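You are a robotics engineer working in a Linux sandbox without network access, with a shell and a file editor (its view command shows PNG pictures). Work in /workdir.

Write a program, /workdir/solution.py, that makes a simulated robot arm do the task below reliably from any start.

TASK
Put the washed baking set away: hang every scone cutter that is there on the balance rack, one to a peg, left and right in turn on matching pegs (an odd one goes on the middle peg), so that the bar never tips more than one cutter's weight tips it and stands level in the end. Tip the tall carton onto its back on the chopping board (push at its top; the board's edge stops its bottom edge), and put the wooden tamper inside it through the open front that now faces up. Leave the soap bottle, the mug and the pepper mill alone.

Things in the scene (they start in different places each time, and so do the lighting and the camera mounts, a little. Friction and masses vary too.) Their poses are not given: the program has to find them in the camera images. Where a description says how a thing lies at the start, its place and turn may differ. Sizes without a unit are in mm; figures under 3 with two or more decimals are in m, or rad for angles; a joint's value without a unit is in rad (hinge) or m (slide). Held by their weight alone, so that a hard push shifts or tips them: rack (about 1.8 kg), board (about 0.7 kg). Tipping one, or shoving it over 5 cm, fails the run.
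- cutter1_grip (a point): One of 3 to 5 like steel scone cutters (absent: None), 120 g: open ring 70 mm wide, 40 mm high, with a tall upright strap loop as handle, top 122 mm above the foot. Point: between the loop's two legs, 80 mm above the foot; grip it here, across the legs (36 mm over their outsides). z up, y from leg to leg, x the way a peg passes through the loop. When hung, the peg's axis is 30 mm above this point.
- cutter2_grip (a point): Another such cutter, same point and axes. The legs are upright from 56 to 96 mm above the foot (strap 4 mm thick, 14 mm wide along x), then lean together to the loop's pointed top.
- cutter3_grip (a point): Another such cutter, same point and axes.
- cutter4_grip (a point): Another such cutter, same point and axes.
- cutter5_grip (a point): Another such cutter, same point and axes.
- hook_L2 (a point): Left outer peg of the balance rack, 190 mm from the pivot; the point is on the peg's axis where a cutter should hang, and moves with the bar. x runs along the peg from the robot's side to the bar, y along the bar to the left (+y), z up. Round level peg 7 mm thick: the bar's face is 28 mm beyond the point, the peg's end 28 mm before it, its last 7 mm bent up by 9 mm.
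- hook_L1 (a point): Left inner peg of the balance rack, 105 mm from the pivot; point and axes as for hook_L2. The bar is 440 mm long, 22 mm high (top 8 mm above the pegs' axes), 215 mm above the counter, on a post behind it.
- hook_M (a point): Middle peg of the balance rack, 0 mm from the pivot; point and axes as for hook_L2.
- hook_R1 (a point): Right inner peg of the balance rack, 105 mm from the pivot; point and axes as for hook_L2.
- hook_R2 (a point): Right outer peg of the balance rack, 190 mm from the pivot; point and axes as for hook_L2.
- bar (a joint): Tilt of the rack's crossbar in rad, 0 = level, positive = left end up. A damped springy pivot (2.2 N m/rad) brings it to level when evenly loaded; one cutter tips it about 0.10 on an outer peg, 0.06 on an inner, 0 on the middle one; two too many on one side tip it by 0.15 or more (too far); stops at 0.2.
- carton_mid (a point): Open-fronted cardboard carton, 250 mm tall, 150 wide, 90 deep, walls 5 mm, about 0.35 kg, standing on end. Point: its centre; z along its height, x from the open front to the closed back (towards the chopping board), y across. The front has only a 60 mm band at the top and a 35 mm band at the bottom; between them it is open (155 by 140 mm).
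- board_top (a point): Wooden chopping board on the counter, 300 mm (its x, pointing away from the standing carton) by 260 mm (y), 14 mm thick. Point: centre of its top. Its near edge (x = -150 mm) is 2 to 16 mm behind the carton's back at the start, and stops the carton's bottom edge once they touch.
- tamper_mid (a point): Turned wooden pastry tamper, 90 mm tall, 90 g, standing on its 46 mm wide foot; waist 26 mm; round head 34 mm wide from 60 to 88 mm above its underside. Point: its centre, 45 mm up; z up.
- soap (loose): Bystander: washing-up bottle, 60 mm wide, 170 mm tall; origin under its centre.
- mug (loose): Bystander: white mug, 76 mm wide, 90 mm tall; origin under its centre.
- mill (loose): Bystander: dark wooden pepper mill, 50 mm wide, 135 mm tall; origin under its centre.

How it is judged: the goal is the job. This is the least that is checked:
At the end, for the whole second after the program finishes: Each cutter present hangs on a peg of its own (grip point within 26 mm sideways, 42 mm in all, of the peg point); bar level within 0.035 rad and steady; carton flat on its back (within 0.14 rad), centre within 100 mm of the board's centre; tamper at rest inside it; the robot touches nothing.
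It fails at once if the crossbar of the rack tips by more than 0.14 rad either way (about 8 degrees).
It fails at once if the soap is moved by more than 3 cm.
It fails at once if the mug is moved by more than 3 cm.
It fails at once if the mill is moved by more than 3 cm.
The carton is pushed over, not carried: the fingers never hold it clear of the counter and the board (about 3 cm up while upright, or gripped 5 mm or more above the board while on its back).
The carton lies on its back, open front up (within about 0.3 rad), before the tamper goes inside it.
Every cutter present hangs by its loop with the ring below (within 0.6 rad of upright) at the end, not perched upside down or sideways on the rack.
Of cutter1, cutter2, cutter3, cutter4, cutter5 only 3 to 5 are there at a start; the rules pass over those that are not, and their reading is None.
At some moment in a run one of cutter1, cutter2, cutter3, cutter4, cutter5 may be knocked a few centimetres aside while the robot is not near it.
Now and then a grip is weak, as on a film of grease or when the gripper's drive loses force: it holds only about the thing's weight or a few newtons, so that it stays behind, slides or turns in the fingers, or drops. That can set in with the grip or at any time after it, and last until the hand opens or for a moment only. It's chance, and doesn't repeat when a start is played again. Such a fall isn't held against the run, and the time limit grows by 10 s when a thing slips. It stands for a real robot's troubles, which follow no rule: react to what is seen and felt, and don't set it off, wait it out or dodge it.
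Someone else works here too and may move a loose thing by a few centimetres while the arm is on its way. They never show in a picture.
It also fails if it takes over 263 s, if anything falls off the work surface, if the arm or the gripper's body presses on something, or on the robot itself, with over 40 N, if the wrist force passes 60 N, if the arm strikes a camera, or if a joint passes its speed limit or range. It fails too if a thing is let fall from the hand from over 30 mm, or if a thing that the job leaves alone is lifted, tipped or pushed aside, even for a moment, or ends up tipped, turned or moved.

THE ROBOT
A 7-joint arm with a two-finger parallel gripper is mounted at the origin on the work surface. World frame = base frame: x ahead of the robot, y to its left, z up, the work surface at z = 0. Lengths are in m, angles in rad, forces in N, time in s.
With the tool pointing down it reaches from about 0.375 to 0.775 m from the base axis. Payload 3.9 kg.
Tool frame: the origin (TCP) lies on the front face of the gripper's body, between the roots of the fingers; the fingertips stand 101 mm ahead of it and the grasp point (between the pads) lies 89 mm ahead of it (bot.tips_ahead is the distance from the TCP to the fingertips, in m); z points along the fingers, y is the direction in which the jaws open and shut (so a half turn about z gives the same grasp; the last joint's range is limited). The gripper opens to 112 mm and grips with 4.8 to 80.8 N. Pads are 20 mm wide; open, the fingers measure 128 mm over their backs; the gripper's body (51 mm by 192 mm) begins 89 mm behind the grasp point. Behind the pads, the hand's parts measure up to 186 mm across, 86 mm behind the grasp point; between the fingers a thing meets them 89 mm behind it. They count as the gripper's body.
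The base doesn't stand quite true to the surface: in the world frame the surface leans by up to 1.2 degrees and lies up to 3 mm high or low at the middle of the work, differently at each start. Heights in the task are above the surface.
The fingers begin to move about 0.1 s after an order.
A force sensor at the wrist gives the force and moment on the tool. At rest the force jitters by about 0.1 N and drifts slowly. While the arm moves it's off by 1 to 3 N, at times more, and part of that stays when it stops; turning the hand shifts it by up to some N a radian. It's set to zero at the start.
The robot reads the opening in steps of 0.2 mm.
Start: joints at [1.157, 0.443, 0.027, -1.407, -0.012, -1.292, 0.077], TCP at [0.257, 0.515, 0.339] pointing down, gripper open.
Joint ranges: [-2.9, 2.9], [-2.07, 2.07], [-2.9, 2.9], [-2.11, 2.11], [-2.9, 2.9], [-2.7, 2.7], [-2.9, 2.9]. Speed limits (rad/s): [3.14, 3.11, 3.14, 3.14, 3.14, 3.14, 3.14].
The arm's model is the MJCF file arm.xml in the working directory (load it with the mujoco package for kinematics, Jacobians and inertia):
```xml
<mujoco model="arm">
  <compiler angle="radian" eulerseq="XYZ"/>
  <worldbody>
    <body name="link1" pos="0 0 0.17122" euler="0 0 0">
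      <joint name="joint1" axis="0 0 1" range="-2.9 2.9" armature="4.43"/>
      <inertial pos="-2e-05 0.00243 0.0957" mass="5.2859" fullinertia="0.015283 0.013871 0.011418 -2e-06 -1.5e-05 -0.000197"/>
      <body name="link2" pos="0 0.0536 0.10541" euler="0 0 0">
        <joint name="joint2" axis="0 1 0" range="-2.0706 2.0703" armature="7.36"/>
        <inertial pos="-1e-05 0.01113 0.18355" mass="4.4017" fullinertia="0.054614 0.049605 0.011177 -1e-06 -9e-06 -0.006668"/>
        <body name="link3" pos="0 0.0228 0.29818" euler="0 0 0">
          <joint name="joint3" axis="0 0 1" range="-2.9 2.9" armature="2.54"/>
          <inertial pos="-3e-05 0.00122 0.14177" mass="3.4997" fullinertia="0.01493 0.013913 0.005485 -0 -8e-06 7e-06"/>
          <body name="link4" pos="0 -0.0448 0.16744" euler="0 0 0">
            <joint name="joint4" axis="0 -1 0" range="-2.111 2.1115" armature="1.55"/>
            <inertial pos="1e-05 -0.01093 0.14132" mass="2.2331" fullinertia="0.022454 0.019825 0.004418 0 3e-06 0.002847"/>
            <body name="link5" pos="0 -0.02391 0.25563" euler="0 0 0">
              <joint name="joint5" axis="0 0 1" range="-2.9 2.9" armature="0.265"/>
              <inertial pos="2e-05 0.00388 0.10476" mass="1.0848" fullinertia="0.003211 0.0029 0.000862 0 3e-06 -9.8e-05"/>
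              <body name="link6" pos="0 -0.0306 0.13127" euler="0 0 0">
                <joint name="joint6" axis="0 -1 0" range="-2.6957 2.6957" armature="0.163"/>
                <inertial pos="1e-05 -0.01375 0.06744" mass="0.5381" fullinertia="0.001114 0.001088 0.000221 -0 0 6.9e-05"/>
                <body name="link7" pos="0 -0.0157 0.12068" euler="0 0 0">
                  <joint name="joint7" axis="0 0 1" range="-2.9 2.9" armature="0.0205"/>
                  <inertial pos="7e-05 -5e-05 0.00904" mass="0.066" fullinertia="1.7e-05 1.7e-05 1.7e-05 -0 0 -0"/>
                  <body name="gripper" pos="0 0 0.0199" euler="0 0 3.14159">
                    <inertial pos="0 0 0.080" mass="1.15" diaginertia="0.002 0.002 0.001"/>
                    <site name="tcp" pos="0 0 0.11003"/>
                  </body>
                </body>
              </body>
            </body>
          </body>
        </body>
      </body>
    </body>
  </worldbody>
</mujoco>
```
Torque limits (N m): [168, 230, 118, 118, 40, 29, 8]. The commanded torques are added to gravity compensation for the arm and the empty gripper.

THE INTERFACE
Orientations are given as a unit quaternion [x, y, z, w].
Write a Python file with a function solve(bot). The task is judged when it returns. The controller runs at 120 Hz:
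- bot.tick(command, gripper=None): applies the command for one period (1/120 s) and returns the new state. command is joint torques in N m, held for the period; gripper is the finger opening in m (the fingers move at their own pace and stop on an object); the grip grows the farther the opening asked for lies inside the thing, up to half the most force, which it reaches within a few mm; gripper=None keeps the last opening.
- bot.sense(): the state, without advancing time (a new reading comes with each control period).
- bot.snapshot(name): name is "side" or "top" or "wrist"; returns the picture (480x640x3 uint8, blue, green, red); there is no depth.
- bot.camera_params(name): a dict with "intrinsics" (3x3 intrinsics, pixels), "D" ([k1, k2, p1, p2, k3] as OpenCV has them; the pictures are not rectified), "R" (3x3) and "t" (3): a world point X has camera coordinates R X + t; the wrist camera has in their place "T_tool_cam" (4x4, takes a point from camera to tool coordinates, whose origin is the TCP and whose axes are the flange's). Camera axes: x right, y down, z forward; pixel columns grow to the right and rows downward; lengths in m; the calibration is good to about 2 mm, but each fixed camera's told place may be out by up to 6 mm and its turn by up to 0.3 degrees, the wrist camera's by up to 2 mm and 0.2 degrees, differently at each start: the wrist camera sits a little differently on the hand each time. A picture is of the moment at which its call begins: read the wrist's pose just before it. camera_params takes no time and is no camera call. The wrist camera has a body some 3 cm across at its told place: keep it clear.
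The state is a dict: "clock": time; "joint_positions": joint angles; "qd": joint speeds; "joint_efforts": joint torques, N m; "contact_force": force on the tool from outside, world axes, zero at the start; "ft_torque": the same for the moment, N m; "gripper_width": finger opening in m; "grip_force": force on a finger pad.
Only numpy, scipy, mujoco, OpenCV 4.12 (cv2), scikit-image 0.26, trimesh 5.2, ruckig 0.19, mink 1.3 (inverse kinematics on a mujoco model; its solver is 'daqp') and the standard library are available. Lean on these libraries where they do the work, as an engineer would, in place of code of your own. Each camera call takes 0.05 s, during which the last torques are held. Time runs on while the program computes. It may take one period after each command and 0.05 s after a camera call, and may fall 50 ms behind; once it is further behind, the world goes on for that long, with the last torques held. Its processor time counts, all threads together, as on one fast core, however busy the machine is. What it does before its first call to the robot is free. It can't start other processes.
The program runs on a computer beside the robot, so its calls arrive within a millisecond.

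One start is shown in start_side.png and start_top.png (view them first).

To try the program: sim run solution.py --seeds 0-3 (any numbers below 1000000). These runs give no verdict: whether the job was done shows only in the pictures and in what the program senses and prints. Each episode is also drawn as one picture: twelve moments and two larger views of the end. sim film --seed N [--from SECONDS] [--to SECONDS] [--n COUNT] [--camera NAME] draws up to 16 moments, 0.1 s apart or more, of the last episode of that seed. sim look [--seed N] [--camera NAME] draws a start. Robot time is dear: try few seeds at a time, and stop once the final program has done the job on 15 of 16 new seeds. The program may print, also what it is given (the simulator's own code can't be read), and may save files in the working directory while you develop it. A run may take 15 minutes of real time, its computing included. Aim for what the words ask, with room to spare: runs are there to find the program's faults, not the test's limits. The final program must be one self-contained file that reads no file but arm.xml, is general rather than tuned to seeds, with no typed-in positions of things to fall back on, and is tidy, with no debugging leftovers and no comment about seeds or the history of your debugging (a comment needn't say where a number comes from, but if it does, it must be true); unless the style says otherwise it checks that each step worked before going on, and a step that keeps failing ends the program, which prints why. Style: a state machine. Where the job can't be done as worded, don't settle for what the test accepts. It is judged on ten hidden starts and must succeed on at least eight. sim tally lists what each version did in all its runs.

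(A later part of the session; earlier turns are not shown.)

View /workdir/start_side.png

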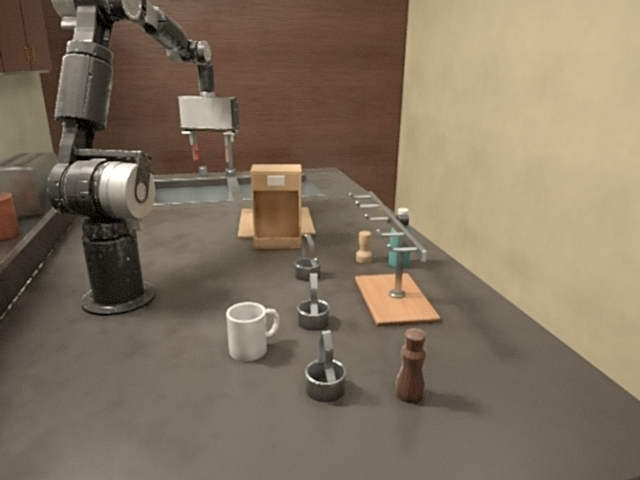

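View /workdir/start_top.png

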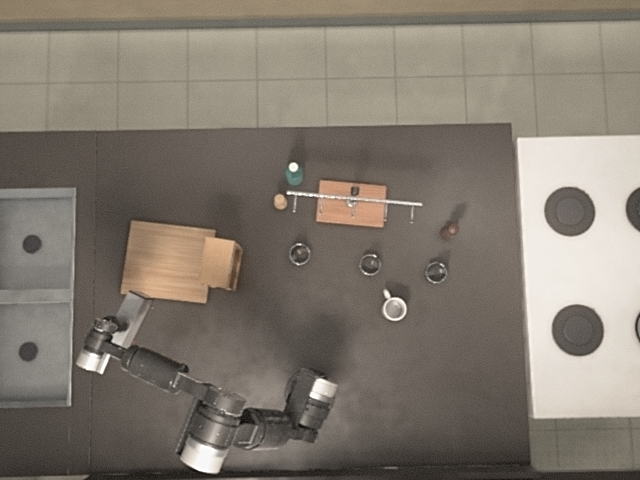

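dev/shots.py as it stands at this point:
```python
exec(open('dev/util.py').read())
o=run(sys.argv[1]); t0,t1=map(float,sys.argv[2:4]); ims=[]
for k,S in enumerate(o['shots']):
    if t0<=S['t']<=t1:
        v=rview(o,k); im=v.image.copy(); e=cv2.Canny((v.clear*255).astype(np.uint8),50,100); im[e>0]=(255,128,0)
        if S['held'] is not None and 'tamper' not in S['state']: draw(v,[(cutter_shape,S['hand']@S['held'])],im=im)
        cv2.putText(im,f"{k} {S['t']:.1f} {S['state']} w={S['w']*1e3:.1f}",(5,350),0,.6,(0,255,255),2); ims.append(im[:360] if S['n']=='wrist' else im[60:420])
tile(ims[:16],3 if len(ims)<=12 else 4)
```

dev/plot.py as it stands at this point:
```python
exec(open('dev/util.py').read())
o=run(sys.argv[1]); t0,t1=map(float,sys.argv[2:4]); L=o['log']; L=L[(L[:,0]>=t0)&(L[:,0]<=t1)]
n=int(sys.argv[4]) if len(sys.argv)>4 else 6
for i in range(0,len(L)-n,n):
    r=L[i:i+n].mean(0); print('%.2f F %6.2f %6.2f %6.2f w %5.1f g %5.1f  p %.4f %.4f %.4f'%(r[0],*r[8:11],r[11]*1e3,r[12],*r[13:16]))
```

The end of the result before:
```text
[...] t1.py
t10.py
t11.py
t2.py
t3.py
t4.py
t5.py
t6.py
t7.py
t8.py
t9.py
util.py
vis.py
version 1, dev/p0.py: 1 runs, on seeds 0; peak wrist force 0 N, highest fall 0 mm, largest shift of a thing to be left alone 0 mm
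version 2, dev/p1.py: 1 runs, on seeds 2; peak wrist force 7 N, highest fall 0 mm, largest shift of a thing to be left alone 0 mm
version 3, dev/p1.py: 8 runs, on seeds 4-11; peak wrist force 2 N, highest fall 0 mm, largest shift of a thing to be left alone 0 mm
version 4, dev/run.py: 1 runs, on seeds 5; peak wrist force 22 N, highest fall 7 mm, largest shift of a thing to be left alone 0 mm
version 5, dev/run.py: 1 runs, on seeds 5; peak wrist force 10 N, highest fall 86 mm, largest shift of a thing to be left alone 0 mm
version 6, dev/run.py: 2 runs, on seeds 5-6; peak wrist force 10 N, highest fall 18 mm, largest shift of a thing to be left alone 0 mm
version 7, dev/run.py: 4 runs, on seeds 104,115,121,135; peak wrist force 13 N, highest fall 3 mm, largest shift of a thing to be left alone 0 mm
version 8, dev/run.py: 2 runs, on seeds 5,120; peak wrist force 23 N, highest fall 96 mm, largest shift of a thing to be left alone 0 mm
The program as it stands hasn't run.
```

```bash
cd /workdir && sed -n 228,305p src/b_vision.py
```

```bash
cd /workdir && sed -n 294,436p src/e_job.py
```

```bash
cd /workdir && cat last.txt; python3 dev/shots.py 5 15 80; cp m.png m5.png; python3 dev/shots.py 120 25 70
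```

```text


def search(views, shape, poses, shifts=np.zeros((1, 3))):
    """The best supported of the poses, each tried with all the shifts."""
    scores = np.array([evidence(views, shape, T, shifts) for T in poses])
    i, j = np.unravel_index(scores.argmax(), scores.shape)
    return shifted(poses[i], shifts[j])


def nearest_edges(view, marks, ridge, reach):
    """For each mark: the pixel of the best edge within reach across it, its normal, and a weight."""
    steps = np.arange(-reach - 0.5, reach + 0.6, 0.5)
    pixels, normals = view.normals(marks)
    profile = view.strength(pixels[:, None] + steps[:, None] * normals[:, None], normals[:, None], ridge)
    before, here, after = profile[:, :-2], profile[:, 1:-1], profile[:, 2:]
    peaks = (here > before) & (here >= after) & (before > 0) & (after > 0) & (here > 0.5)
    pick = np.arange(len(marks)), (peaks * here / (here + 3) * np.exp(-0.5 * (steps[1:-1] / reach) ** 2)).argmax(1)
    before, here, after = before[pick], here[pick], after[pick]
    shift = steps[1:-1][pick[1]] + np.clip(0.25 * (after - before) / (2 * here - before - after + 1e-6), -0.25, 0.25)
    return pixels + shift[:, None] * normals, normals, peaks[pick] * np.sqrt(here / (here + 3))


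def fit(views, parts, spread, reaches=(4, 2.5, 1.5)):
    """Parameters, about zero with the given spread, that lay parts(*p) = [(shape, pose), ...] on the pictures."""
    spread = np.array(spread, float)
    free = spread > 0
    expand = np.diag(spread)[:, free]
    x = np.zeros(free.sum())
    for reach in reaches:
        matches = [(view, k, marks[:, 0], *nearest_edges(view, apply(T, marks), ridge, reach))
                   for view in views for k, (shape, T) in enumerate(parts(*expand @ x))
                   for ridge, marks in enumerate(shape(apply(inv(T), view.eye))) if len(marks)]

        def residuals(x):
            placed = parts(*expand @ x)
            terms = [x]
            for view, k, points, pixels, normals, weights in matches:
                error = ((view.project(apply(placed[k][1], points)) - pixels) * normals).sum(1)
                terms.append(weights * error / (1 + (3 * error / reach) ** 2) ** 0.35)
            return np.concatenate(terms)

        x = least_squares(residuals, x, max_nfev=6, ftol=1e-3).x
    return expand @ x


def refine(views, shape, T, spread, reaches=(4, 2.5, 1.5)):
    """Fit one rigid shape; spread is for (x, y, z, yaw, pitch, roll) along the counter's axes."""
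    def moved(x, y, z, *turn):
        return frame(*(T[:3, 3] + [x, y, z]), *turn) @ shifted(T, -T[:3, 3])

    return moved(*fit(views, lambda *p: [(shape, moved(*p))], spread, reaches))


# ---------------------------------------------------------------- finding things

def cells(low, high, step):
    return np.stack(np.meshgrid(np.arange(low[0], high[0], step), np.arange(low[1], high[1], step), indexing='ij'), -1)


WORK_AREA = (0.15, -0.72), (0.90, 0.80)
COARSE_STEP = 0.008
COARSE = cells(*WORK_AREA, COARSE_STEP)
SLIDE = [0.01, 0.01, 0, 0.05, 0, 0]     # spread of a thing that can only slide and turn on the counter


def woodiness(view):
    """0 to 1 by how much warmer in colour than the counter a pixel is, whether lit or shaded."""
    light, a, b = cv2.split(cv2.GaussianBlur(view.lab, (0, 0), 0.8))
    chroma = np.hypot(a, b) / (light + 16) * (a > 0) * (b > 0)
    counter = view.plan(chroma, COARSE, 0)[view.plan(view.clear, COARSE, 0) > 0.99]
    return np.clip((chroma - np.percentile(counter, 35) - 0.03) / 0.07, 0, 1).astype(np.float32)


def find_slab(wood, size, margin=0.024):
    """Pose of the rectangle of this size that best matches a plan of woodiness."""
    half = int((norm(size) / 2 + margin) / COARSE_STEP)
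    around = np.stack(np.mgrid[-half:half + 1, -half:half + 1], -1) * COARSE_STEP
    found = []
```

```text

    def tip_carton(self):
        """Push the carton's top band with the sides of both fingers until it falls onto the board."""
        arm = self.arm
        view = self.look_from(hand_at(apply(self.carton, [-0.075, 0, 0.195]), heading(self.carton)))
        carton, support = relocate(view, carton_shape, self.carton, 0.06, 0.25)
        if support < 0.35:
            self.setback('standing carton not found')
            return self.check_carton
        self.carton = carton

        def fingertips(lean, ahead):
            """The hand against the top band when the carton leans about its bottom back edge, and a little ahead."""
            edge = carton @ frame(CARTON[0] / 2 + ahead - 0.010, 0, -CARTON[2] / 2, pitch=lean)
            return hand_at(apply(edge, [-CARTON[0], 0, 0.222]) + [0, 0, 0.012], heading(carton))

        arm.wait(DT, 0.060)
        arm.move(at_height(fingertips(0, -0.025), SAFE_HEIGHT))
        arm.move(fingertips(0, -0.025), 0.1, 5)
        arm.follow([fingertips(0.28, 0.005), fingertips(0.56, 0.012)], 0.08, 10)
        arm.wait(0.5)
        return self.check_carton

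    def check_carton(self):
        """See that the carton lies on its back on the board."""
        fallen = at_height(self.carton @ frame(0.165, pitch=np.pi / 2), BOARD[2] + CARTON[0] / 2)
        self.arm.move(at_height(self.arm.goal, 0.32), 0.3)
        view = self.look_from(hand_at(apply(self.carton, [0.125, 0, 0.215]), heading(self.carton)))
        fallen, support = relocate(view, carton_shape, fallen, 0.07, 0.35)
        if support < 0.4:
            self.setback('the carton is not on its back')
            return self.tip_carton
        self.carton, self.board = fallen, relocate(view, board_shape, self.board, 0.04, 0.1)[0]
        askew = np.arccos(-refine([view], carton_shape, fallen, [0.003, 0.003, 0.002, 0.02, 0.03, 0.03])[2, 0])
        off_centre = norm(self.carton[:2, 3] - self.board[:2, 3])
        self.say(f'  carton on its back, {off_centre * 1000:.0f} mm from the middle of the board')
        if askew > 0.14 or off_centre > 0.11:
            raise Failure('the carton fell askew or off the middle of the board')
        return self.pick_tamper

    # ------------------------------------------------------------ states: tamper

    def look_for_tamper(self, spot):
        view = self.look_from(self.viewpoint(spot))
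        self.rack_moved(view)
        self.tamper = find_tamper(self.below_rack(view), np.r_[spot[:2], 0], 0.07, self.floor)
        return self.tamper is not None

    def pick_tamper(self):
        """Grip the tamper in a way that also lets it reach the carton."""
        if self.tamper is None or not self.look_for_tamper(self.tamper[:2, 3]):
            return self.search_tamper
        if self.in_carton(self.tamper):
            return self.check_tamper
        tamper, grasps = self.tamper, tamper_grasps(self.tamper)
        plan = self.plan_grasp(tamper, tamper, TAMPER_CLOUD, [(grasps, margin, self.way_to_carton) for margin in MARGINS])
        if plan is None:
            raise Failure('no clear way to grip the tamper')
        if not self.take(tamper, tamper, *plan, sight_tamper):
            return self.pick_tamper
        self.tamper, self.resume = None, self.stow_tamper
        return self.stow_tamper

    def way_to_carton(self, cloud, start, held, margin):
        """A path that brings the tamper over the middle of the carton's opening."""
        centre = apply(start @ held, [0, 0, 0.045])
        lift = start[2, 3] - apply(start @ held, TAMPER_CLOUD)[:, 2].min()
        heights = [lift + z for z in (0.125, 0.185, 0.255)]
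        goals = [at_height(frame(*self.mouth(), turn) @ shifted(start, -centre), heights[0]) for turn in (0, 0.6, -0.6, 1.2, -1.2, 1.8, -1.8)]
        goals = [goal for goal in goals if self.arm.can_reach(at_height(goal, lift + BOARD[2] + CARTON_WALL))]
        return way_across(Space(cloud, 0.034, (TAMPER_LOAD, held)), self.arm, start, goals, heights, margin)

    def stow_tamper(self):
        """Carry the tamper over the carton and put it down inside."""
        arm = self.arm
        arm.follow(self.way_on(self.way_to_carton, 'no clear way to the carton'), 0.25, 8)
        carton, support = relocate(arm.look(), carton_shape, self.carton, 0.05, 0.1)
        if support > 0.4 and separation(carton, self.carton) > 0.012:
            self.setback('the carton has moved')
            self.carton = carton
            return self.stow_tamper
        self.put_down(self.lowered(TAMPER_CLOUD))
        return self.check_tamper

    def way_on(self, planner, complaint):
        """The path that a planner finds for the thing in the hand, with the widest margin it can."""
        cloud = self.obstacles()
        for margin in (*MARGINS, 0.002):
            path = planner(cloud, self.arm.goal, self.held, margin)
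            if path:
                return path
        raise Bump(complaint)

    def lowered(self, cloud):
        """The hand's pose when the thing in it, whose points these are, has come straight down to rest."""
        points = apply(self.arm.goal @ self.held, cloud)
        return shifted(self.arm.goal, (0, 0, self.floor(points.mean(0)) - points[:, 2].min()))

    def check_tamper(self):
        """See that the tamper is in the carton."""
        self.stowed = self.look_for_tamper(self.mouth()) and self.in_carton(self.tamper)
        return self.inspect_rack if self.stowed else self.search_tamper

    def search_tamper(self):
        """Look for a tamper that is not where it was: where it was lost, where the top picture shows wood, about the board."""
        self.setback('searching for the tamper')

        def spots():
            if self.lost_at is not None:
                yield self.lost_at
            yield from find_turned_wood(self.look_from_above(), self.wooden_boxes())[0]
            yield self.mouth()
            yield from apply(self.board, [[x, y, 0] for x in (-0.08, 0.08) for y in (-0.11, 0.11)])
            yield apply(self.rack.T, [0.05, 0.07, 0])

        found = any(self.arm.can_reach(self.viewpoint(spot)) and self.look_for_tamper(spot) for spot in spots())
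        return self.pick_tamper if found else self.search_tamper

    # ------------------------------------------------------------ states: cutters

    def inspect_rack(self):
        """See how the bar stands and which pegs are loaded, and decide what comes next."""
        view = self.look_from(self.rack_viewpoint(0))
        self.rack = self.rack.inspected(view)
        hung = {name for name in PEGS if hangs_on(self.below_rack(view), self.rack, name)}
        for name in hung - self.hung - {'M'}:
            self.last_side = name[0]
        if hung != self.hung:
            self.hung, self.postponed = hung, []
        self.note_cutters(view, view.eye, 0.32)
        self.say(f'  bar at {self.rack.tilt:+.3f} rad; hung: {" ".join(sorted(hung)) or "none"}; standing: {len(self.standing)}')
        if len(self.hung) + len(self.standing) + len(self.fallen) != self.total:
            return self.search_cutters
        return self.pick_fallen_cutter if self.fallen else self.pick_cutter if self.standing else self.finish

    def search_cutters(self):
        """List the cutters on the counter anew; if some are still missing, look for them lying on their sides."""
        self.setback('searching for cutters')
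        top = self.look_from_above()
        views = [self.look_from(self.rack_viewpoint(y)) for y in (0.2, 0.0, -0.2)]
        self.fallen = []
        self.census(views, [p for p in top_rims(top)[0] if all(norm(p - self.rack.peg(name)[:2]) > 0.05 for name in self.hung)])
        self.total = max(self.total, len(self.hung) + len(self.standing))
```

```text
seed 5: ran (32.13 s, 3.38 s of it while the program computed)
  peaks (forces smoothed over 0.04 s; joint_speed as a share of its limit): {'wrist_N': 3.39, 'joint_speed': 0.55}
  printed:
       0.0 s  survey
       6.2 s    3 cutters
       6.2 s  tip_carton
      13.0 s  check_carton
      14.3 s    carton on its back, 62 mm from the middle of the board
      14.3 s  pick_tamper
      20.2 s  stow_tamper
    DROP tamper
      21.6 s    slip in stow_tamper (the fingers closed further)
      21.6 s  recover
      23.4 s  search_tamper
      23.4 s    searching for the tamper
      29.1 s  pick_tamper
      30.2 s  giving up: no clear way to grip the tamper
    FILE data/r_34807.pkl
seed 120: ran (110.18 s, 7.33 s of it while the program computed)
  peaks (forces smoothed over 0.04 s; joint_speed as a share of its limit): {'wrist_N': 22.78, 'joint_speed': 0.74}
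  printed:
       0.0 s  survey
       6.3 s    3 cutters
       6.3 s  tip_carton
      13.0 s  check_carton
      14.3 s    carton on its back, 61 mm from the middle of the board
      14.3 s  pick_tamper
      20.0 s  stow_tamper
      20.2 s    slip in stow_tamper (the grip went weak)
      20.2 s  recover
      20.2 s  secure_load
      21.9 s  pick_tamper
      27.5 s  stow_tamper
    DROP tamper
      28.9 s    slip in stow_tamper (the fingers closed further)
      28.9 s  recover
      30.7 s  search_tamper
      30.7 s    searching for the tamper
      36.1 s  pick_tamper
      42.9 s  stow_tamper
      49.0 s    bump in stow_tamper (9 N on the hand)
      49.0 s  recover
      49.7 s    bump in recover (8 N on the hand)
      49.7 s  recover
      51.6 s  search_tamper
      51.6 s    searching for the tamper
      53.3 s  pick_tamper
      54.5 s  check_tamper
      55.8 s  inspect_rack
      58.4 s    bar at +0.001 rad; hung: none; standing: 3
      58.4 s  pick_cutter
      62.8 s  carry_cutter
      65.2 s  hang_cutter
      67.8 s    load 1.04 at 4.8
      69.1 s  inspect_rack
      70.7 s    bar at -0.055 rad; hung: L1; standing: 2
      70.7 s  pick_cutter
      75.5 s  carry_cutter
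    DROP cutter
      78.8 s  hang_cutter
      79.1 s    slip in hang_cutter (the fingers closed further)
      79.1 s  recover
      80.8 s  inspect_rack
      81.7 s    bar at -0.057 rad; hung: L1; standing: 2
      81.7 s  pick_cutter
      86.2 s  carry_cutter
      88.7 s  hang_cutter
      91.2 s    load 0.82 at 4.8
      92.6 s  inspect_rack
      94.1 s    bar at -0.003 rad; hung: L1 R1; standing: 1
      94.1 s  pick_cutter
      99.0 s  carry_cutter
     102.2 s  hang_cutter
     104.7 s    load 0.06 at -0.5
     106.0 s  inspect_rack
     107.5 s    bar at -0.004 rad; hung: L1 M R1; standing: 0
     107.5 s  finish
     108.8 s  done: 3 cutters hung, bar at -0.004 rad, tamper in the carton
    FILE data/r_48903.pkl
seed 5 drawn, picture: /workdir/pics/film_20_5.png
seed 120 drawn, picture: /workdir/pics/film_20_120.png
2 run
```

View /workdir/m5.png

View /workdir/m.png

```bash
cd /workdir && python3 dev/plot.py 120 41.5 51 12
```

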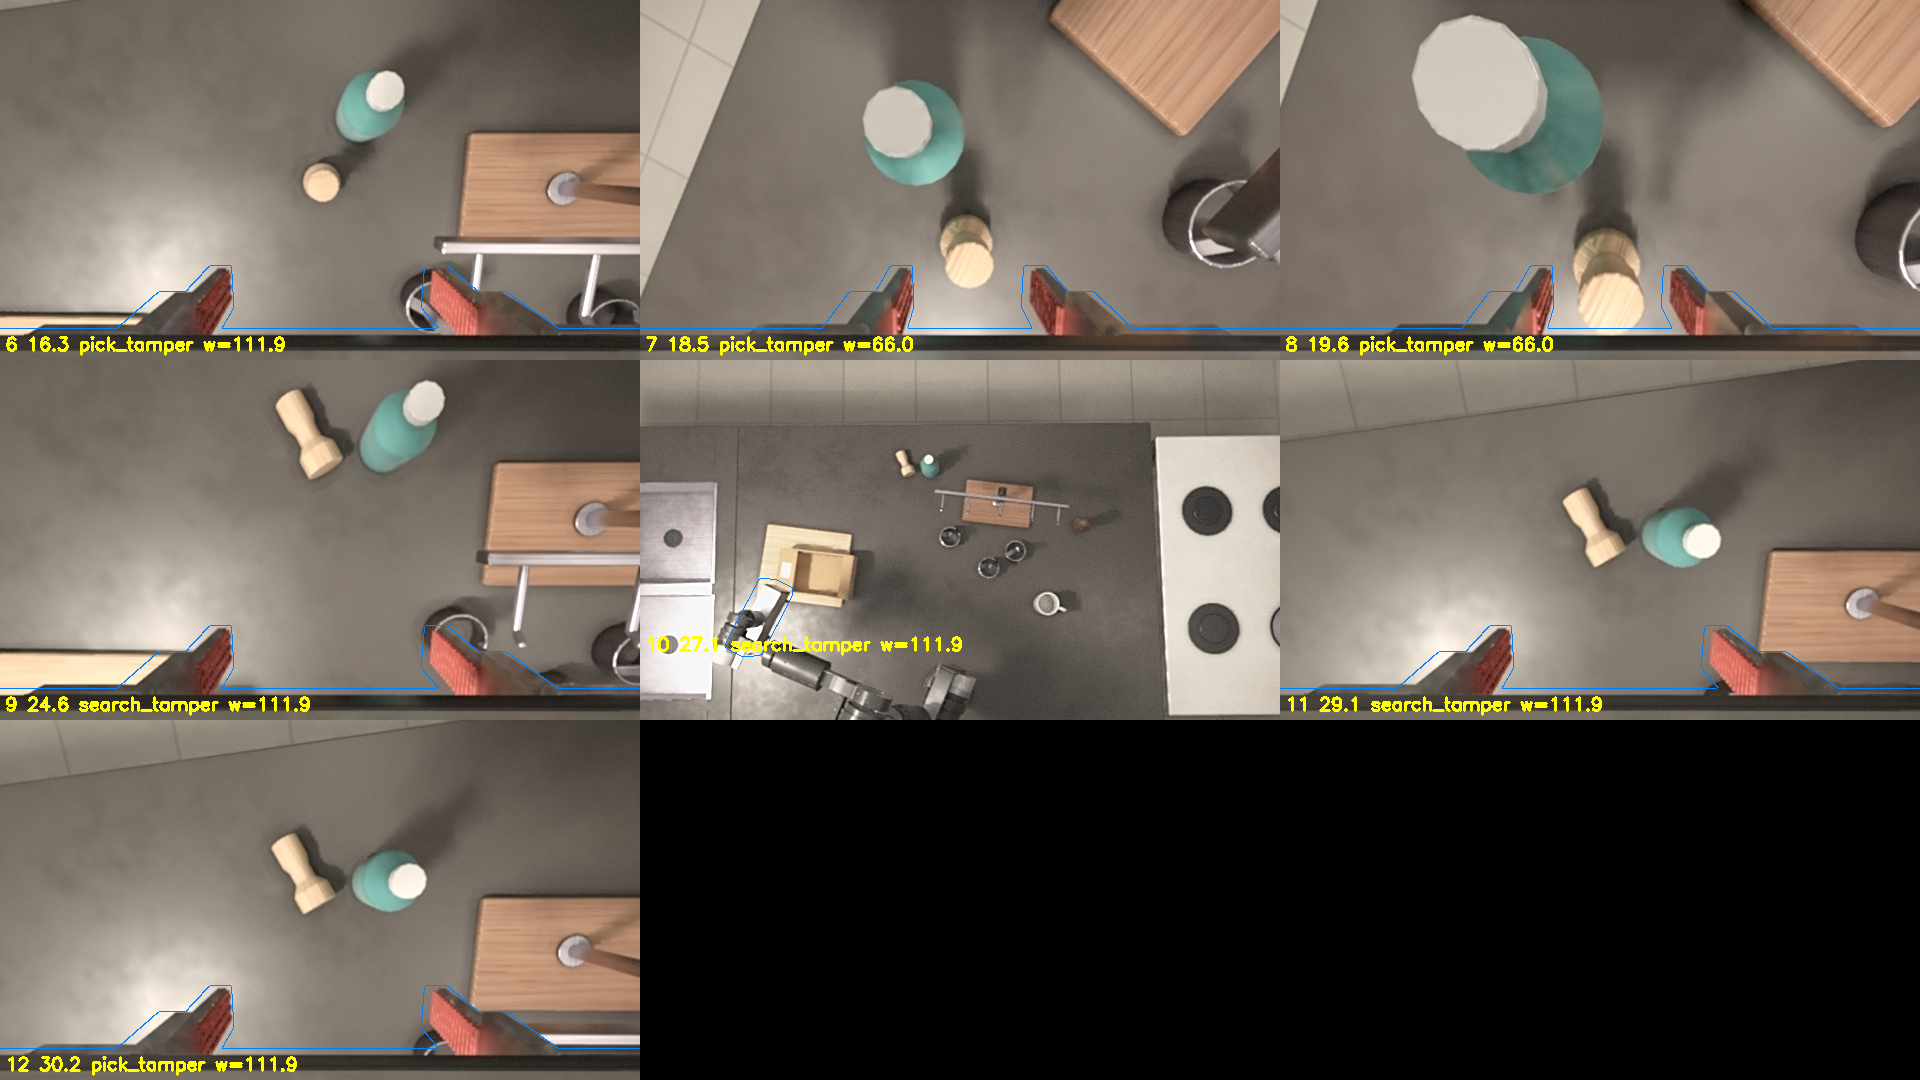

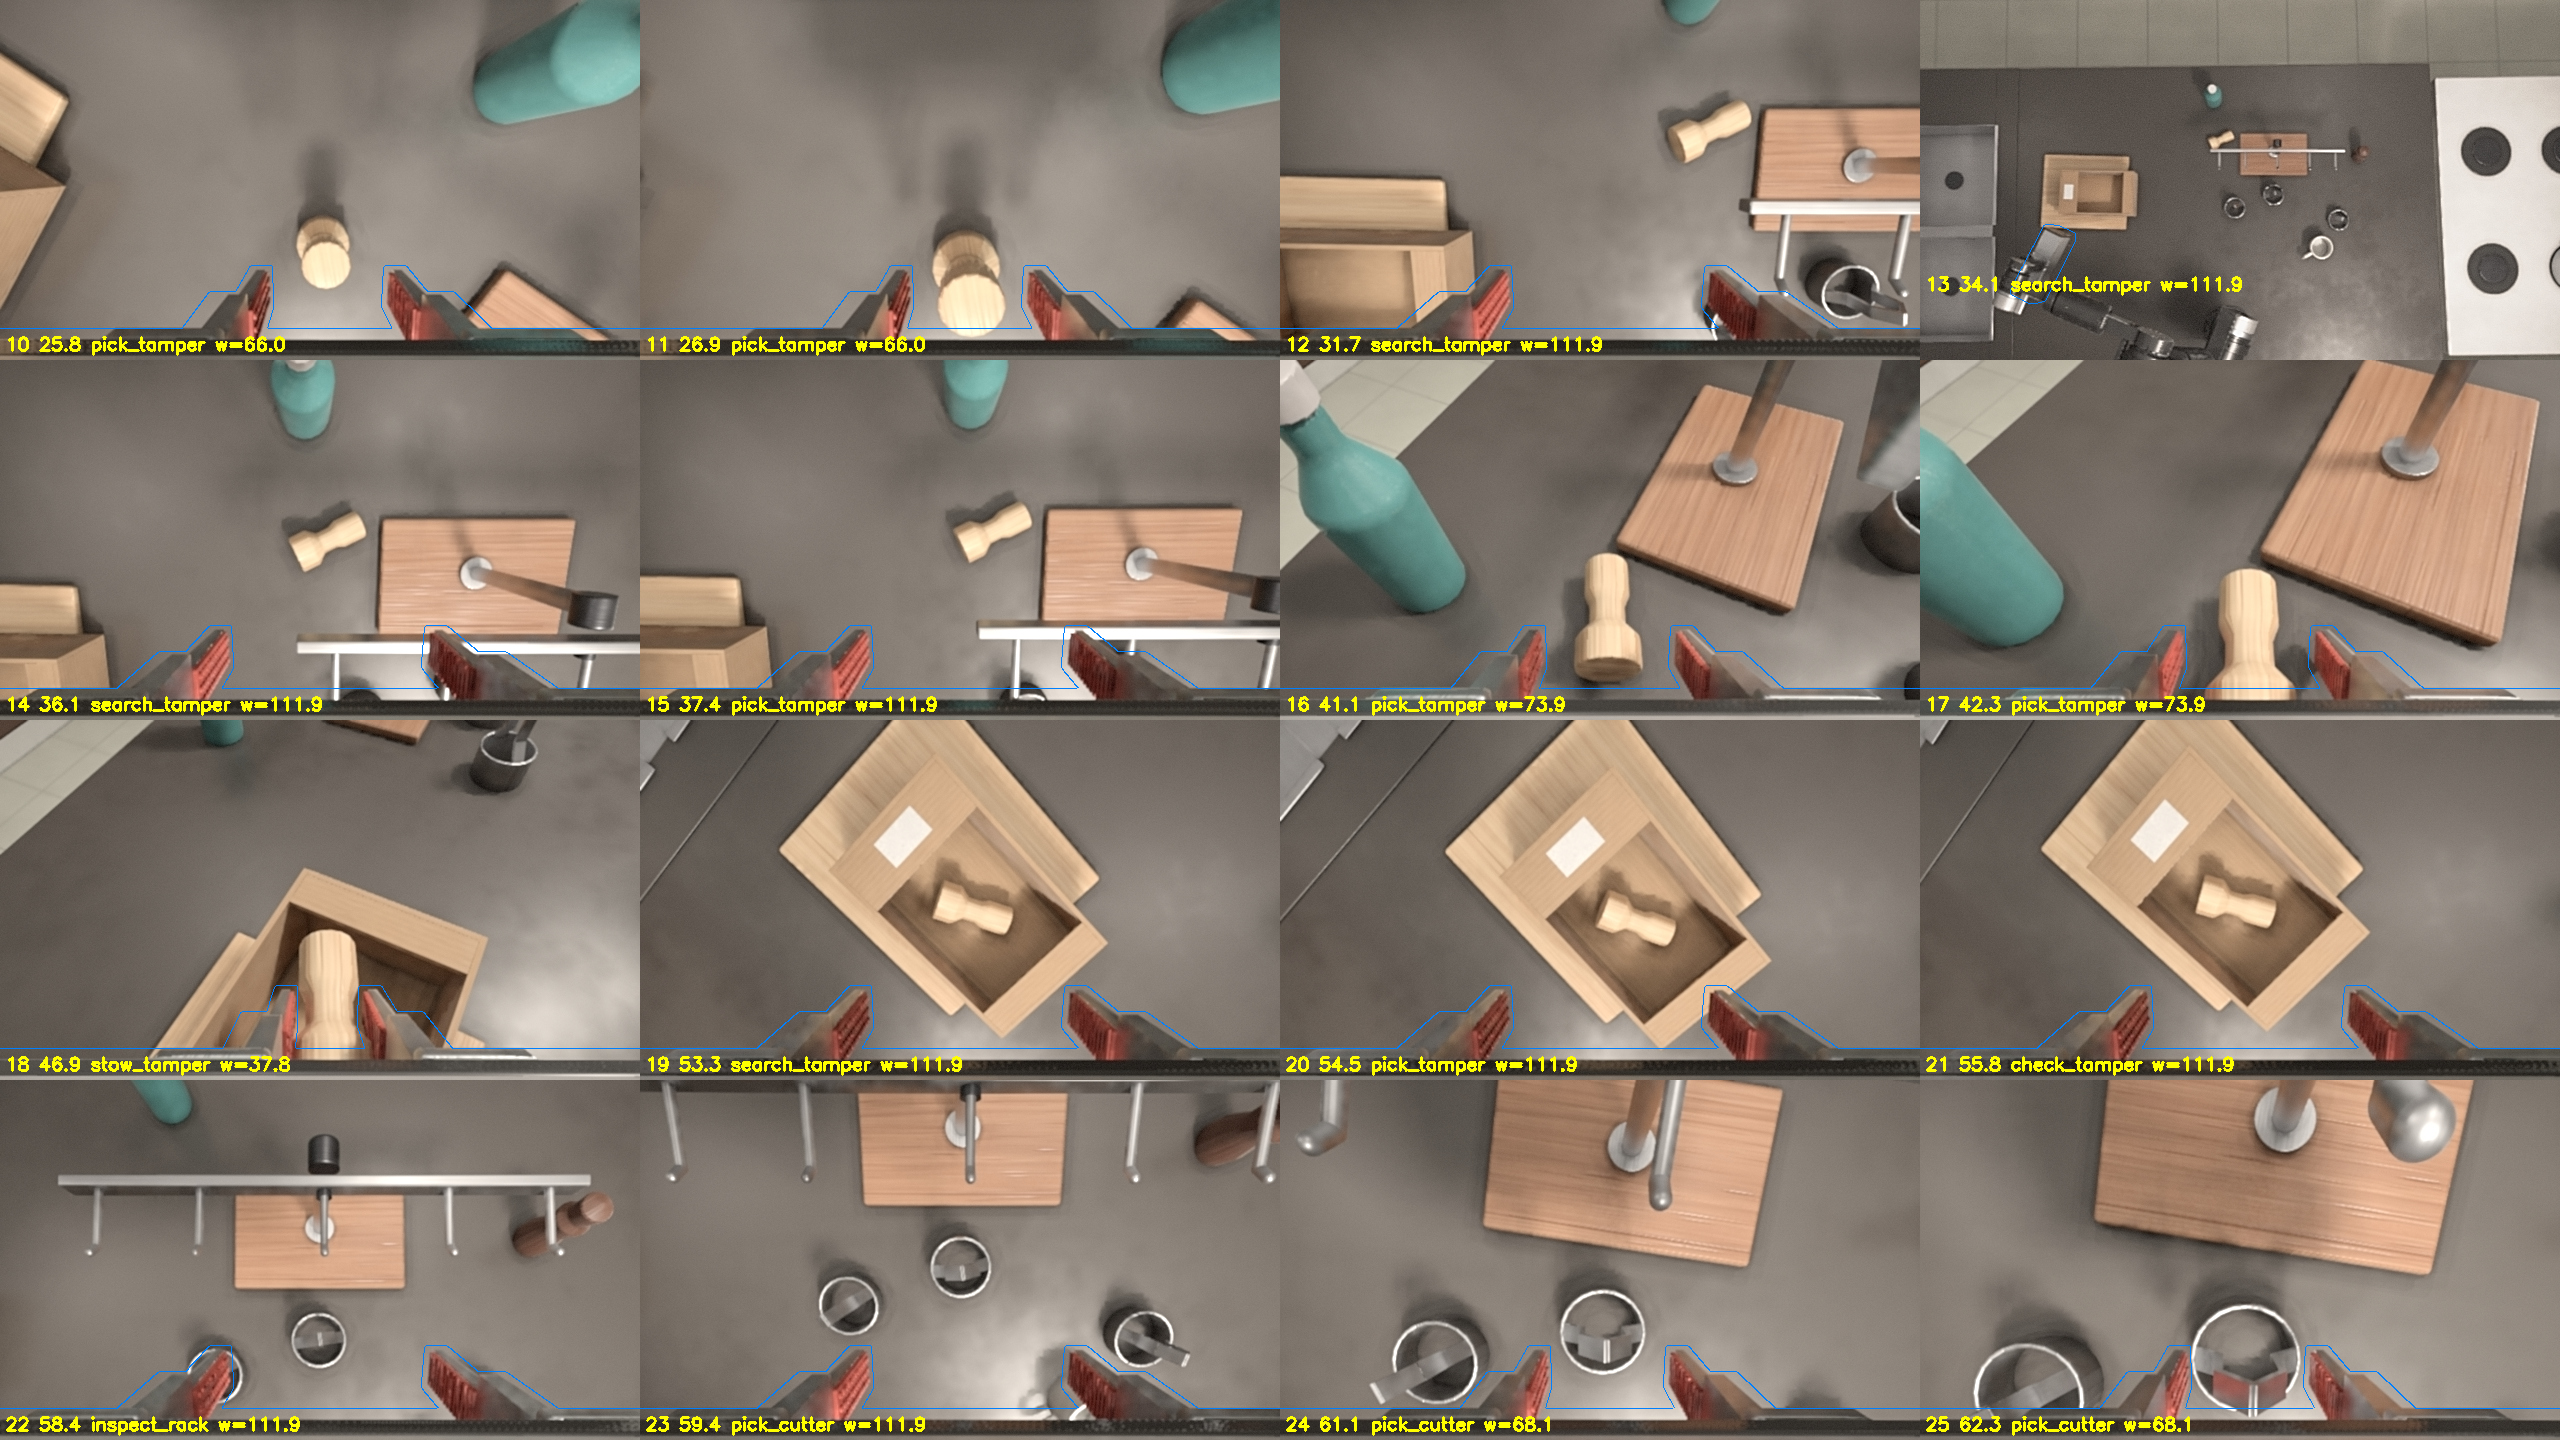

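```text
41.55 F   0.04  -1.39   0.41 w  73.9 g   0.0  p 0.6589 0.0494 0.0581
41.65 F   0.74  -1.24   0.69 w  73.9 g   0.0  p 0.6615 0.0433 0.0505
41.75 F   0.31  -1.37   0.85 w  73.9 g   0.0  p 0.6641 0.0373 0.0430
41.85 F  -0.25  -1.28   1.30 w  73.9 g   0.0  p 0.6668 0.0312 0.0355
41.95 F  -0.01  -1.86   0.71 w  73.9 g   0.0  p 0.6693 0.0253 0.0281
42.05 F   0.42  -2.15   0.59 w  73.9 g   0.0  p 0.6712 0.0210 0.0228
42.15 F   0.33  -1.94   0.29 w  73.9 g   0.0  p 0.6720 0.0193 0.0207
42.25 F   0.15  -1.76   0.63 w  73.9 g   0.0  p 0.6720 0.0192 0.0205
42.38 F   0.24  -1.55   0.69 w  73.9 g   0.0  p 0.6720 0.0192 0.0205
42.50 F   0.21  -1.65   0.74 w  72.3 g   0.0  p 0.6720 0.0192 0.0205
42.60 F   0.15  -1.65   0.82 w  62.9 g   0.0  p 0.6720 0.0192 0.0205
42.70 F   0.16  -1.74   0.87 w  50.7 g   0.0  p 0.6720 0.0192 0.0205
42.80 F   0.08  -1.57   0.65 w  39.8 g  20.4  p 0.6720 0.0192 0.0205
42.90 F   0.22  -1.70   0.96 w  37.9 g  35.0  p 0.6720 0.0192 0.0205
43.00 F   0.07  -1.51  -0.56 w  37.8 g  35.0  p 0.6720 0.0192 0.0220
43.10 F   0.43  -1.20  -0.77 w  37.8 g  35.1  p 0.6720 0.0192 0.0290
43.20 F   0.53  -1.93   0.26 w  37.8 g  35.1  p 0.6720 0.0192 0.0366
43.30 F   0.26  -1.79  -0.19 w  37.8 g  35.1  p 0.6720 0.0192 0.0385
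43.40 F   0.29  -2.13  -0.17 w  37.8 g  35.1  p 0.6718 0.0196 0.0385
43.50 F   1.15  -2.53  -0.96 w  37.8 g  35.1  p 0.6694 0.0248 0.0385
43.60 F   1.34  -2.70  -0.75 w  37.8 g  35.1  p 0.6630 0.0385 0.0385
43.70 F   0.00  -0.10  -0.51 w  37.8 g  35.1  p 0.6537 0.0586 0.0385
43.80 F  -0.39   0.87  -0.27 w  37.8 g  35.1  p 0.6450 0.0774 0.0385
43.90 F   0.28  -0.80   0.33 w  37.8 g  35.1  p 0.6398 0.0885 0.0385
44.00 F  -0.01  -1.70  -0.27 w  37.8 g  35.1  p 0.6384 0.0916 0.0385
44.10 F   0.13  -1.66  -0.21 w  37.8 g  35.1  p 0.6383 0.0917 0.0387
44.20 F   0.13  -1.23  -2.20 w  37.8 g  35.1  p 0.6383 0.0917 0.0425
44.30 F   0.38  -1.59  -1.25 w  37.8 g  35.1  p 0.6383 0.0917 0.0552
44.40 F  -0.27  -0.40  -0.85 w  37.8 g  35.1  p 0.6383 0.0917 0.0767
44.50 F   0.40  -0.26  -0.53 w  37.8 g  35.1  p 0.6383 0.0917 0.1015
44.60 F   0.50  -0.56   1.45 w  37.8 g  35.1  p 0.6383 0.0917 0.1247
44.70 F   0.51  -0.13  -0.05 w  37.8 g  35.1  p 0.6383 0.0917 0.1403
44.80 F   0.07  -1.50   0.20 w  37.8 g  35.1  p 0.6383 0.0917 0.1464
44.90 F   0.02  -1.91  -0.25 w  37.8 g  35.1  p 0.6383 0.0917 0.1470
45.00 F   0.23  -3.20  -0.64 w  37.8 g  35.1  p 0.6376 0.0934 0.1470
45.10 F   0.13  -2.78  -0.22 w  37.8 g  35.1  p 0.6336 0.1020 0.1470
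45.20 F  -0.22  -3.10  -0.31 w  37.8 g  35.1  p 0.6257 0.1193 0.1470
45.30 F  -0.13  -1.64  -0.18 w  37.8 g  35.1  p 0.6156 0.1415 0.1470
45.40 F  -0.43  -1.79  -0.35 w  37.8 g  35.1  p 0.6052 0.1642 0.1470
45.50 F   0.75  -1.67  -0.91 w  37.8 g  35.1  p 0.5948 0.1870 0.1470
45.60 F  -0.02  -3.03   0.35 w  37.8 g  35.1  p 0.5844 0.2097 0.1470
45.70 F  -0.16  -1.92   0.08 w  37.8 g  35.1  p 0.5740 0.2325 0.1470
45.80 F   0.61  -2.91   0.59 w  37.8 g  35.1  p 0.5636 0.2552 0.1470
45.90 F   0.50  -2.14   0.62 w  37.8 g  35.1  p 0.5533 0.2779 0.1470
46.00 F   0.39  -1.85   0.67 w  37.8 g  35.1  p 0.5429 0.3007 0.1470
46.10 F  -0.22  -1.28   0.85 w  37.8 g  35.1  p 0.5325 0.3234 0.1470
46.20 F  -0.12  -1.77   0.52 w  37.8 g  35.1  p 0.5221 0.3462 0.1470
46.30 F   0.74  -2.70  -1.04 w  37.8 g  35.1  p 0.5117 0.3689 0.1470
46.40 F   0.74  -1.83   0.35 w  37.8 g  35.1  p 0.5013 0.3916 0.1470
46.50 F   0.79   0.88   0.69 w  37.8 g  35.1  p 0.4915 0.4132 0.1470
46.60 F  -0.22   0.00   0.52 w  37.8 g  35.1  p 0.4846 0.4283 0.1470
46.70 F  -0.23  -1.15  -0.51 w  37.8 g  35.1  p 0.4816 0.4347 0.1470
46.80 F   0.22  -1.75  -0.26 w  37.8 g  35.1  p 0.4813 0.4355 0.1470
46.99 F   0.31  -1.64  -0.34 w  37.8 g  35.1  p 0.4813 0.4355 0.1469
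47.21 F   0.36  -1.96   0.61 w  37.8 g  35.1  p 0.4813 0.4355 0.1451
47.31 F   1.09  -1.76   1.19 w  37.8 g  35.1  p 0.4813 0.4355 0.1356
47.41 F  -0.18  -2.02   0.55 w  37.8 g  35.1  p 0.4813 0.4355 0.1170
47.51 F   1.27  -2.06  -2.26 w  37.8 g  35.1  p 0.4813 0.4355 0.0951
47.61 F   0.59  -1.62  -1.54 w  37.8 g  35.1  p 0.4813 0.4355 0.0787
47.71 F  -0.18  -1.41  -0.78 w  37.8 g  35.1  p 0.4813 0.4355 0.0718
47.81 F   0.07  -1.69   0.15 w  37.8 g  35.1  p 0.4813 0.4355 0.0709
47.91 F  -0.17  -1.78   0.56 w  37.8 g  35.1  p 0.4813 0.4355 0.0701
48.01 F  -0.08  -2.35   0.28 w  37.8 g  35.1  p 0.4813 0.4355 0.0667
48.11 F   0.63  -1.72   0.23 w  37.8 g  35.1  p 0.4813 0.4355 0.0618
48.21 F  -1.54   1.05  14.32 w  37.8 g  42.5  p 0.4813 0.4355 0.0574
48.31 F  -1.84   1.36  15.47 w  37.8 g  43.0  p 0.4813 0.4355 0.0566
48.41 F  -0.61   0.59  15.40 w  39.1 g  21.3  p 0.4813 0.4355 0.0566
48.51 F  -1.53  -3.25  17.19 w  47.9 g   8.2  p 0.4813 0.4355 0.0566
48.61 F  -4.40  -4.03  20.48 w  58.9 g  10.5  p 0.4813 0.4355 0.0566
48.71 F  -4.28  -3.93  22.67 w  63.0 g  12.2  p 0.4813 0.4355 0.0566
48.81 F  -3.30  -3.14  22.29 w  63.5 g  12.0  p 0.4813 0.4355 0.0566
48.91 F   1.00  -4.88  12.23 w  63.6 g   7.1  p 0.4810 0.4361 0.0574
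49.01 F   1.45  -1.23   6.81 w  63.8 g   3.4  p 0.4807 0.4368 0.0583
49.11 F   0.93  -1.85   6.59 w  63.5 g   3.3  p 0.4807 0.4368 0.0583
49.21 F  -2.12  -3.37   6.10 w  62.3 g   2.8  p 0.4807 0.4368 0.0583
49.31 F  -2.18  -4.16   5.13 w  62.1 g   2.5  p 0.4806 0.4369 0.0584
49.41 F   1.12  -4.56   0.10 w  62.0 g   0.7  p 0.4798 0.4387 0.0608
49.51 F   0.87  -3.20  -0.62 w  62.0 g   0.6  p 0.4766 0.4456 0.0698
49.61 F   0.31  -0.98   2.18 w  62.0 g   0.3  p 0.4739 0.4514 0.0774
49.71 F   0.32  -1.97   1.06 w  62.0 g   0.3  p 0.4738 0.4517 0.0777
49.81 F   0.35  -2.07   0.84 w  62.0 g   0.3  p 0.4738 0.4517 0.0777
49.91 F   0.52  -1.87   0.61 w  62.0 g   0.1  p 0.4738 0.4517 0.0777
50.01 F   0.63  -2.09   0.15 w  62.0 g   0.0  p 0.4735 0.4522 0.0784
50.11 F   0.59  -1.97   0.21 w  62.0 g   0.0  p 0.4716 0.4564 0.0839
50.21 F   0.72  -2.47   0.08 w  62.0 g   0.0  p 0.4672 0.4657 0.0961
50.31 F   0.50  -0.94   0.94 w  62.0 g   0.0  p 0.4621 0.4767 0.1106
50.41 F  -0.21  -0.95   1.63 w  62.0 g   0.0  p 0.4586 0.4843 0.1204
50.51 F   0.28  -1.41   0.79 w  62.0 g   0.0  p 0.4575 0.4866 0.1235
50.61 F   0.09  -1.60   0.27 w  62.0 g   0.0  p 0.4575 0.4867 0.1237
50.71 F   0.67  -1.50  -1.10 w  62.0 g   0.0  p 0.4575 0.4867 0.1270
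50.81 F   1.33  -1.66   0.10 w  62.0 g   0.0  p 0.4575 0.4867 0.1401
50.91 F   1.90  -2.08  -0.76 w  62.0 g   0.0  p 0.4575 0.4867 0.1640
```

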